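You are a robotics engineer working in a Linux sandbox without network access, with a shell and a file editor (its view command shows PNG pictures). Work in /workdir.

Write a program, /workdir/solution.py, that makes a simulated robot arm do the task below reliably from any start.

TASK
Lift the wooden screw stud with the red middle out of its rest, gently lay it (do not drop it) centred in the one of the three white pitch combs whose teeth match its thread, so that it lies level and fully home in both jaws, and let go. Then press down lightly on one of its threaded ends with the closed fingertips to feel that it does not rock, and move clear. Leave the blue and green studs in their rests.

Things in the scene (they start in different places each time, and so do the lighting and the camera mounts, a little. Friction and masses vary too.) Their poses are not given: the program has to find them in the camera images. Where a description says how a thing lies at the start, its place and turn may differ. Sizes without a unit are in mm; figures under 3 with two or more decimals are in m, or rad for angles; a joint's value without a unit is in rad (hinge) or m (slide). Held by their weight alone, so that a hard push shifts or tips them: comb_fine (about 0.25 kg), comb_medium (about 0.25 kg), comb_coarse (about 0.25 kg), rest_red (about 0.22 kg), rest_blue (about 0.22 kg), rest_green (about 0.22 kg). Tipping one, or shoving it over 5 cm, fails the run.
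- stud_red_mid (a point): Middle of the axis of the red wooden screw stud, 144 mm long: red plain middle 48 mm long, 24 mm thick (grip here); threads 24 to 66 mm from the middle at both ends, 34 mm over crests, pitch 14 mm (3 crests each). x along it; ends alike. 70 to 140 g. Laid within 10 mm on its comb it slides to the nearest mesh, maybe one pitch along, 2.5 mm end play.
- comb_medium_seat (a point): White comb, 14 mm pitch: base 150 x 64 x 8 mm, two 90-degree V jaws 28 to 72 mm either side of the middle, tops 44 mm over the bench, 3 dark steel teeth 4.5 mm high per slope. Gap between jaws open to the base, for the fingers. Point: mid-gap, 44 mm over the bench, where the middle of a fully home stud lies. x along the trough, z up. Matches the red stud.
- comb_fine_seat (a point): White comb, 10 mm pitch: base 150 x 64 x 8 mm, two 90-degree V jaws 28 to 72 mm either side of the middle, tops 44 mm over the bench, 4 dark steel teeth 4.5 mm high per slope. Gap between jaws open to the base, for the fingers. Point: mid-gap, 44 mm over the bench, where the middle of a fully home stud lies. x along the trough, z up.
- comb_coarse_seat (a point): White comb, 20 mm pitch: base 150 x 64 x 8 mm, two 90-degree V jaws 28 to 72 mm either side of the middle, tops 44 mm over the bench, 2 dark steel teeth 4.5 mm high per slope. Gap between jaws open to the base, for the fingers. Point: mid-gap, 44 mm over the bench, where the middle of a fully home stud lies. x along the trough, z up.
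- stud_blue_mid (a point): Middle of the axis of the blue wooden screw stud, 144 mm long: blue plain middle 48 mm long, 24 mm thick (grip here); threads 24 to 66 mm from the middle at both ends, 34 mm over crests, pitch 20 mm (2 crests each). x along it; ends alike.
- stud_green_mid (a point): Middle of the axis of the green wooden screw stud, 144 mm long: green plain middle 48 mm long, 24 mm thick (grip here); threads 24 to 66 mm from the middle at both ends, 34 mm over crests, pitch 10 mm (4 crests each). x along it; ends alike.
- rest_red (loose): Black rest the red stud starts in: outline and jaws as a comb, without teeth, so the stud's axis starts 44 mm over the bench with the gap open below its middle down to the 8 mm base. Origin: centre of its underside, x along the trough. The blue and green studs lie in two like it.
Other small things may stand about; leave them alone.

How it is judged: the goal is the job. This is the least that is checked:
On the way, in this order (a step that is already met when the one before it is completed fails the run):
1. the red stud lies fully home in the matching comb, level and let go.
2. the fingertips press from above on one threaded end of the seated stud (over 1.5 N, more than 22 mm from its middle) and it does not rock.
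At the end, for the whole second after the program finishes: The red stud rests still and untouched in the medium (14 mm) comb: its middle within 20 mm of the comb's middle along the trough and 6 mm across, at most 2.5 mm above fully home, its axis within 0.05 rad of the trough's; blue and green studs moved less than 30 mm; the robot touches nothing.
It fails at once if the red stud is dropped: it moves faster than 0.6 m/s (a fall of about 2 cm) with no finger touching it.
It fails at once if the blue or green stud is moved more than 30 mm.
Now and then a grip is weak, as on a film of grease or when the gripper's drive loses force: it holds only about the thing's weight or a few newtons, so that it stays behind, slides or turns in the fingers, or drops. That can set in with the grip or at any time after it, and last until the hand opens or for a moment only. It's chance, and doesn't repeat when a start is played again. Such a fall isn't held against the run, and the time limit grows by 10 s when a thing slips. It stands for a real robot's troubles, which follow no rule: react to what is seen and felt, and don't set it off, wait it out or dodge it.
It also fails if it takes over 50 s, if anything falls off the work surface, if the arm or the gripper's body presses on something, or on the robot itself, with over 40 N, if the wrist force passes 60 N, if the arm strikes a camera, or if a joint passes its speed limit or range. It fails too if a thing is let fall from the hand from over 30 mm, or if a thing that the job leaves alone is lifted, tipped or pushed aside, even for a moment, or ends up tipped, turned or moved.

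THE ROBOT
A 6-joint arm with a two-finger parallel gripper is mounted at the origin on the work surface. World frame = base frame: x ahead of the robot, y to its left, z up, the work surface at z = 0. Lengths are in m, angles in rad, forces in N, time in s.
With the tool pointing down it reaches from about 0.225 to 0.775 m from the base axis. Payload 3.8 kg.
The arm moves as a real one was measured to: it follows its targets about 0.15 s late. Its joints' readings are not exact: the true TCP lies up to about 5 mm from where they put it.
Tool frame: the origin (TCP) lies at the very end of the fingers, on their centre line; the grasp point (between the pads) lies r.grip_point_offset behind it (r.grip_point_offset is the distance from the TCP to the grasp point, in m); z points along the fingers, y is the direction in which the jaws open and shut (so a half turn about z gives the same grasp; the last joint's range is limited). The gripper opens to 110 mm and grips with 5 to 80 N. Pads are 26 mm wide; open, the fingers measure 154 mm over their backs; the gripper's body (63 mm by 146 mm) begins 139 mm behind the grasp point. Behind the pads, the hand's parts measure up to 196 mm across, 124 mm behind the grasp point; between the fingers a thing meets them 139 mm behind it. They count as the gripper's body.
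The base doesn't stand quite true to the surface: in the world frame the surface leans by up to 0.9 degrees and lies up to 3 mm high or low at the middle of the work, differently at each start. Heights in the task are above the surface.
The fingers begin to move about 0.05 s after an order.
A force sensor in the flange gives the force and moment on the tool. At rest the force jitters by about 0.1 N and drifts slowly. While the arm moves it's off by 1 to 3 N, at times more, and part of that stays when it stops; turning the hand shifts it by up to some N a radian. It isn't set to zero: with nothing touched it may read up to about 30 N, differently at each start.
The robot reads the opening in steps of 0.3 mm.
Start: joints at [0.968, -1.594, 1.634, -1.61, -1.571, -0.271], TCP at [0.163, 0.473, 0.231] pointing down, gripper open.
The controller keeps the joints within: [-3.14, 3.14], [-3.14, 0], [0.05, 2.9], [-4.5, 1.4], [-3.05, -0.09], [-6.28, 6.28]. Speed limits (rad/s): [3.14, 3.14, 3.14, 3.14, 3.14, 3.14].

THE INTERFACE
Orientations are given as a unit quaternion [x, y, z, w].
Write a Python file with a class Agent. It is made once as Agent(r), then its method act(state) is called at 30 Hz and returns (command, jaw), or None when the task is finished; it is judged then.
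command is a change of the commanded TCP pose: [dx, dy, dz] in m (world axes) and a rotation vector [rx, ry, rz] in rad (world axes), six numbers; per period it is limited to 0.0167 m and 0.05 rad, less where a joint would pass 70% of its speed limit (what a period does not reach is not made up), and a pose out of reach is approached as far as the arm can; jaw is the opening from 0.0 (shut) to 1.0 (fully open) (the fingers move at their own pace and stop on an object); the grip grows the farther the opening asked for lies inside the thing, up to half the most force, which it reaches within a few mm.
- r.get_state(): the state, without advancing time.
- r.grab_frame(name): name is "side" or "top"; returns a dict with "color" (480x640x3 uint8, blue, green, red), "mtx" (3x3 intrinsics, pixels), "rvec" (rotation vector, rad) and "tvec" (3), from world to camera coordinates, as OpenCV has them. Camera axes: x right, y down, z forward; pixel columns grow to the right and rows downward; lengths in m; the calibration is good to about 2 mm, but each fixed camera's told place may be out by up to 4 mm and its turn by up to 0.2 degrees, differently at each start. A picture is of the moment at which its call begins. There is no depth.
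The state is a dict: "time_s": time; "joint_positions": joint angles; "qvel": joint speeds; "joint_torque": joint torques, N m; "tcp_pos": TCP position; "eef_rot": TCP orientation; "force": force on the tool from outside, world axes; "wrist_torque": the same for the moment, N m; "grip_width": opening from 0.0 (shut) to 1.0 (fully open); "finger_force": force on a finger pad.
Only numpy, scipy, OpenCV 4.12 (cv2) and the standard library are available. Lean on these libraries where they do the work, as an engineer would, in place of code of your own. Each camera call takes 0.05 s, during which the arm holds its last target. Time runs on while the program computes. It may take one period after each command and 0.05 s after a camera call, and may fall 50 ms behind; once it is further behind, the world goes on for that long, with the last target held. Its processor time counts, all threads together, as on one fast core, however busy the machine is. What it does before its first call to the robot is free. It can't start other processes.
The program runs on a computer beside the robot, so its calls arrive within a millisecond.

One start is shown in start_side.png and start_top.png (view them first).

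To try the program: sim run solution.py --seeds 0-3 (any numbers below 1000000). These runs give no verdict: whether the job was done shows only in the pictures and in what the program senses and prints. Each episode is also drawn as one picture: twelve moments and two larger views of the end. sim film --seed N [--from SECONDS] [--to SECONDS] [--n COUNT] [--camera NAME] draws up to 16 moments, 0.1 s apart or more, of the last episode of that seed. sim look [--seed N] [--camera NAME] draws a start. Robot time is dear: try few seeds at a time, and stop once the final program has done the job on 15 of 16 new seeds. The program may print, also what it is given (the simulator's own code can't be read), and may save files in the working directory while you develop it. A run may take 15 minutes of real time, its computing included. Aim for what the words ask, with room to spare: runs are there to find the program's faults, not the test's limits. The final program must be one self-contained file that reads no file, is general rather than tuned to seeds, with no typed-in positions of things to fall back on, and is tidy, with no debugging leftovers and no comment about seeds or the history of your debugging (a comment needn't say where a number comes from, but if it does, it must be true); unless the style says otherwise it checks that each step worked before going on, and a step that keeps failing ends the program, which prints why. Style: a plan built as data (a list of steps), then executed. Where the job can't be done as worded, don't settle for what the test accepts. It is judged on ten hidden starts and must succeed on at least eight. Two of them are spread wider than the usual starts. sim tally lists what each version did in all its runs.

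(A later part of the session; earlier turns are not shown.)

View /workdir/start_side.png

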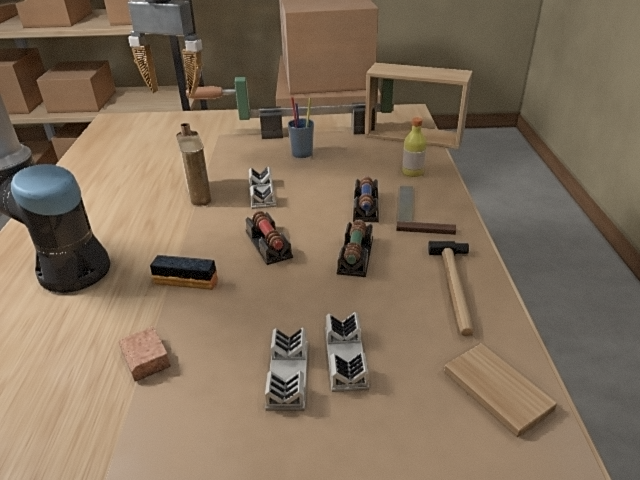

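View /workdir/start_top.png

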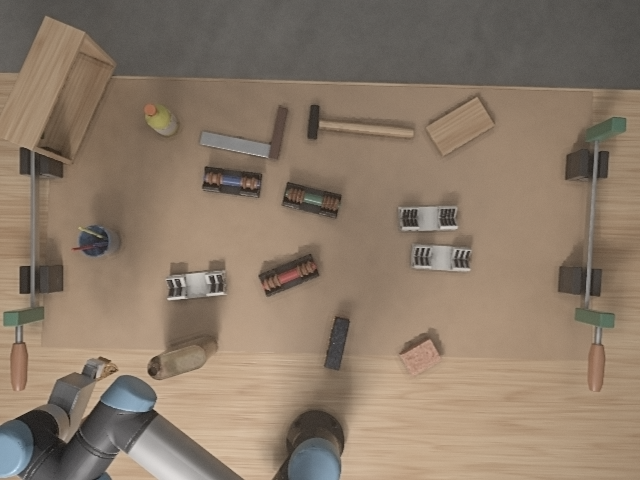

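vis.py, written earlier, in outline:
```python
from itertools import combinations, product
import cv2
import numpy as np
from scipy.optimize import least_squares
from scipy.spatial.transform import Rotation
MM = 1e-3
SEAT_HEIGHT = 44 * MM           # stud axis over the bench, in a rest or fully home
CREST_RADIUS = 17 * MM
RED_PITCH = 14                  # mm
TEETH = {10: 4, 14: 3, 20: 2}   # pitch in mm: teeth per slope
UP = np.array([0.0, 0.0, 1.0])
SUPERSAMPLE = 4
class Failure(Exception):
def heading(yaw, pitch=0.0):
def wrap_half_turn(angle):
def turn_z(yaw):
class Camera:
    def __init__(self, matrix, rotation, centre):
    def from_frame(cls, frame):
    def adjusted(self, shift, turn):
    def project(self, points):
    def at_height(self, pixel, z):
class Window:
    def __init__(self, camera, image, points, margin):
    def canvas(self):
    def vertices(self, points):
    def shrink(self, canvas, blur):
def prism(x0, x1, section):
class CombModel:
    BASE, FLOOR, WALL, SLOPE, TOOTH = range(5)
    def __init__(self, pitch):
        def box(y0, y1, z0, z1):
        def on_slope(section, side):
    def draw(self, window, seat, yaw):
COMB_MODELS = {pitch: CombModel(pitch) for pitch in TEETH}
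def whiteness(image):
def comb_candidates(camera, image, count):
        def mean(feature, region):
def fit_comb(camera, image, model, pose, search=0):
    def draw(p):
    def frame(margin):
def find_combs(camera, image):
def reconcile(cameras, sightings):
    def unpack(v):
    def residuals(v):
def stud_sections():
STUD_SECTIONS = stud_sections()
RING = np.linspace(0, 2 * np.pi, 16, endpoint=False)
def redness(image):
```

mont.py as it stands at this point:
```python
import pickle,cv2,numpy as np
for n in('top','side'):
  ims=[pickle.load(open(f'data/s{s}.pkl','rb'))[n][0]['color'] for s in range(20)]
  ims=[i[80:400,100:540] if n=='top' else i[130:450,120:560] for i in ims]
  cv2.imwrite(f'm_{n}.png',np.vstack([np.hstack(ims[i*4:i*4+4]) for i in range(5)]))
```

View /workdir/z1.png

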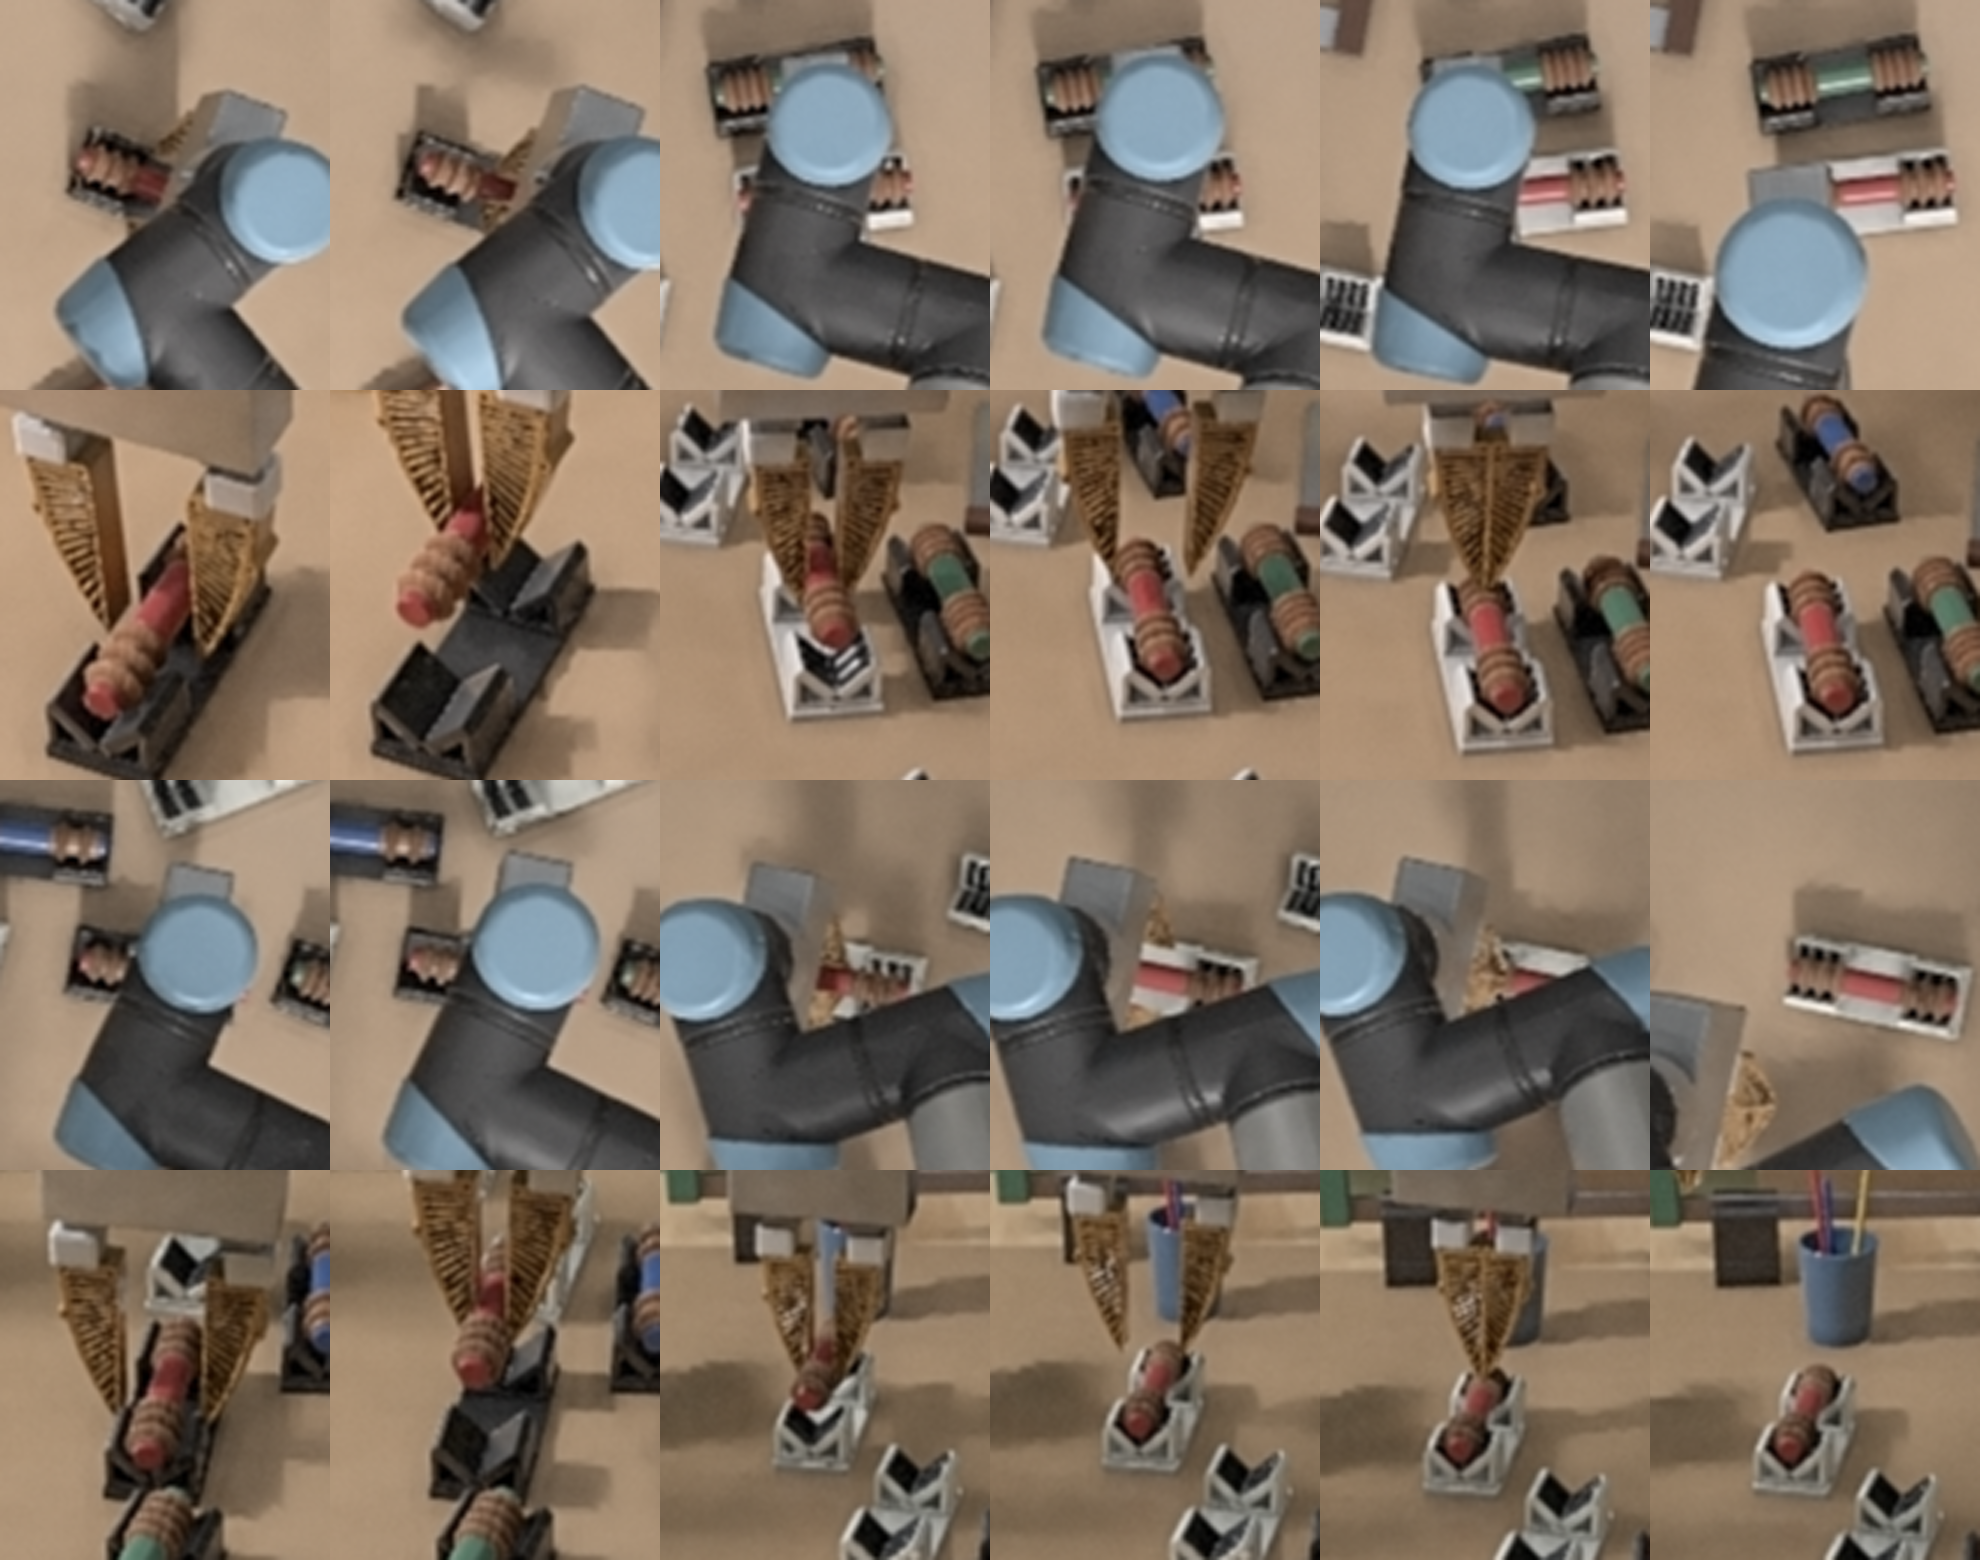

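```bash
cd /workdir; cat > b.py <<'E'
import pickle
from vis import *
o=[]
for s in(0,8,13,19):
    d=pickle.load(open(f'data/s{s}.pkl','rb'))
    r=[]
    for n in('top','side'):
        c=Camera.from_frame(d[n][0]); u=c.project([.28,.3,.1]).astype(int)-[70,70]
        a=cv2.resize(d[n][0]['color'][u[1]:u[1]+140,u[0]:u[0]+140],None,fx=3,fy=3)
        for z in(0,.1,.15,.2,.25):
            for x in(.25,.3):
              p=((c.project([x,.3,z])-u)*3+1).astype(int); cv2.circle(a,tuple(map(int,p)),2,(0,0,255),-1); cv2.putText(a,f'{x},{z}',tuple(map(int,p)),0,.3,(255,0,0))
        r.append(a)
    o.append(np.vstack(r))
cv2.imwrite('z1.png',np.hstack(o))
E
python3 b.py
```

View /workdir/z1.png

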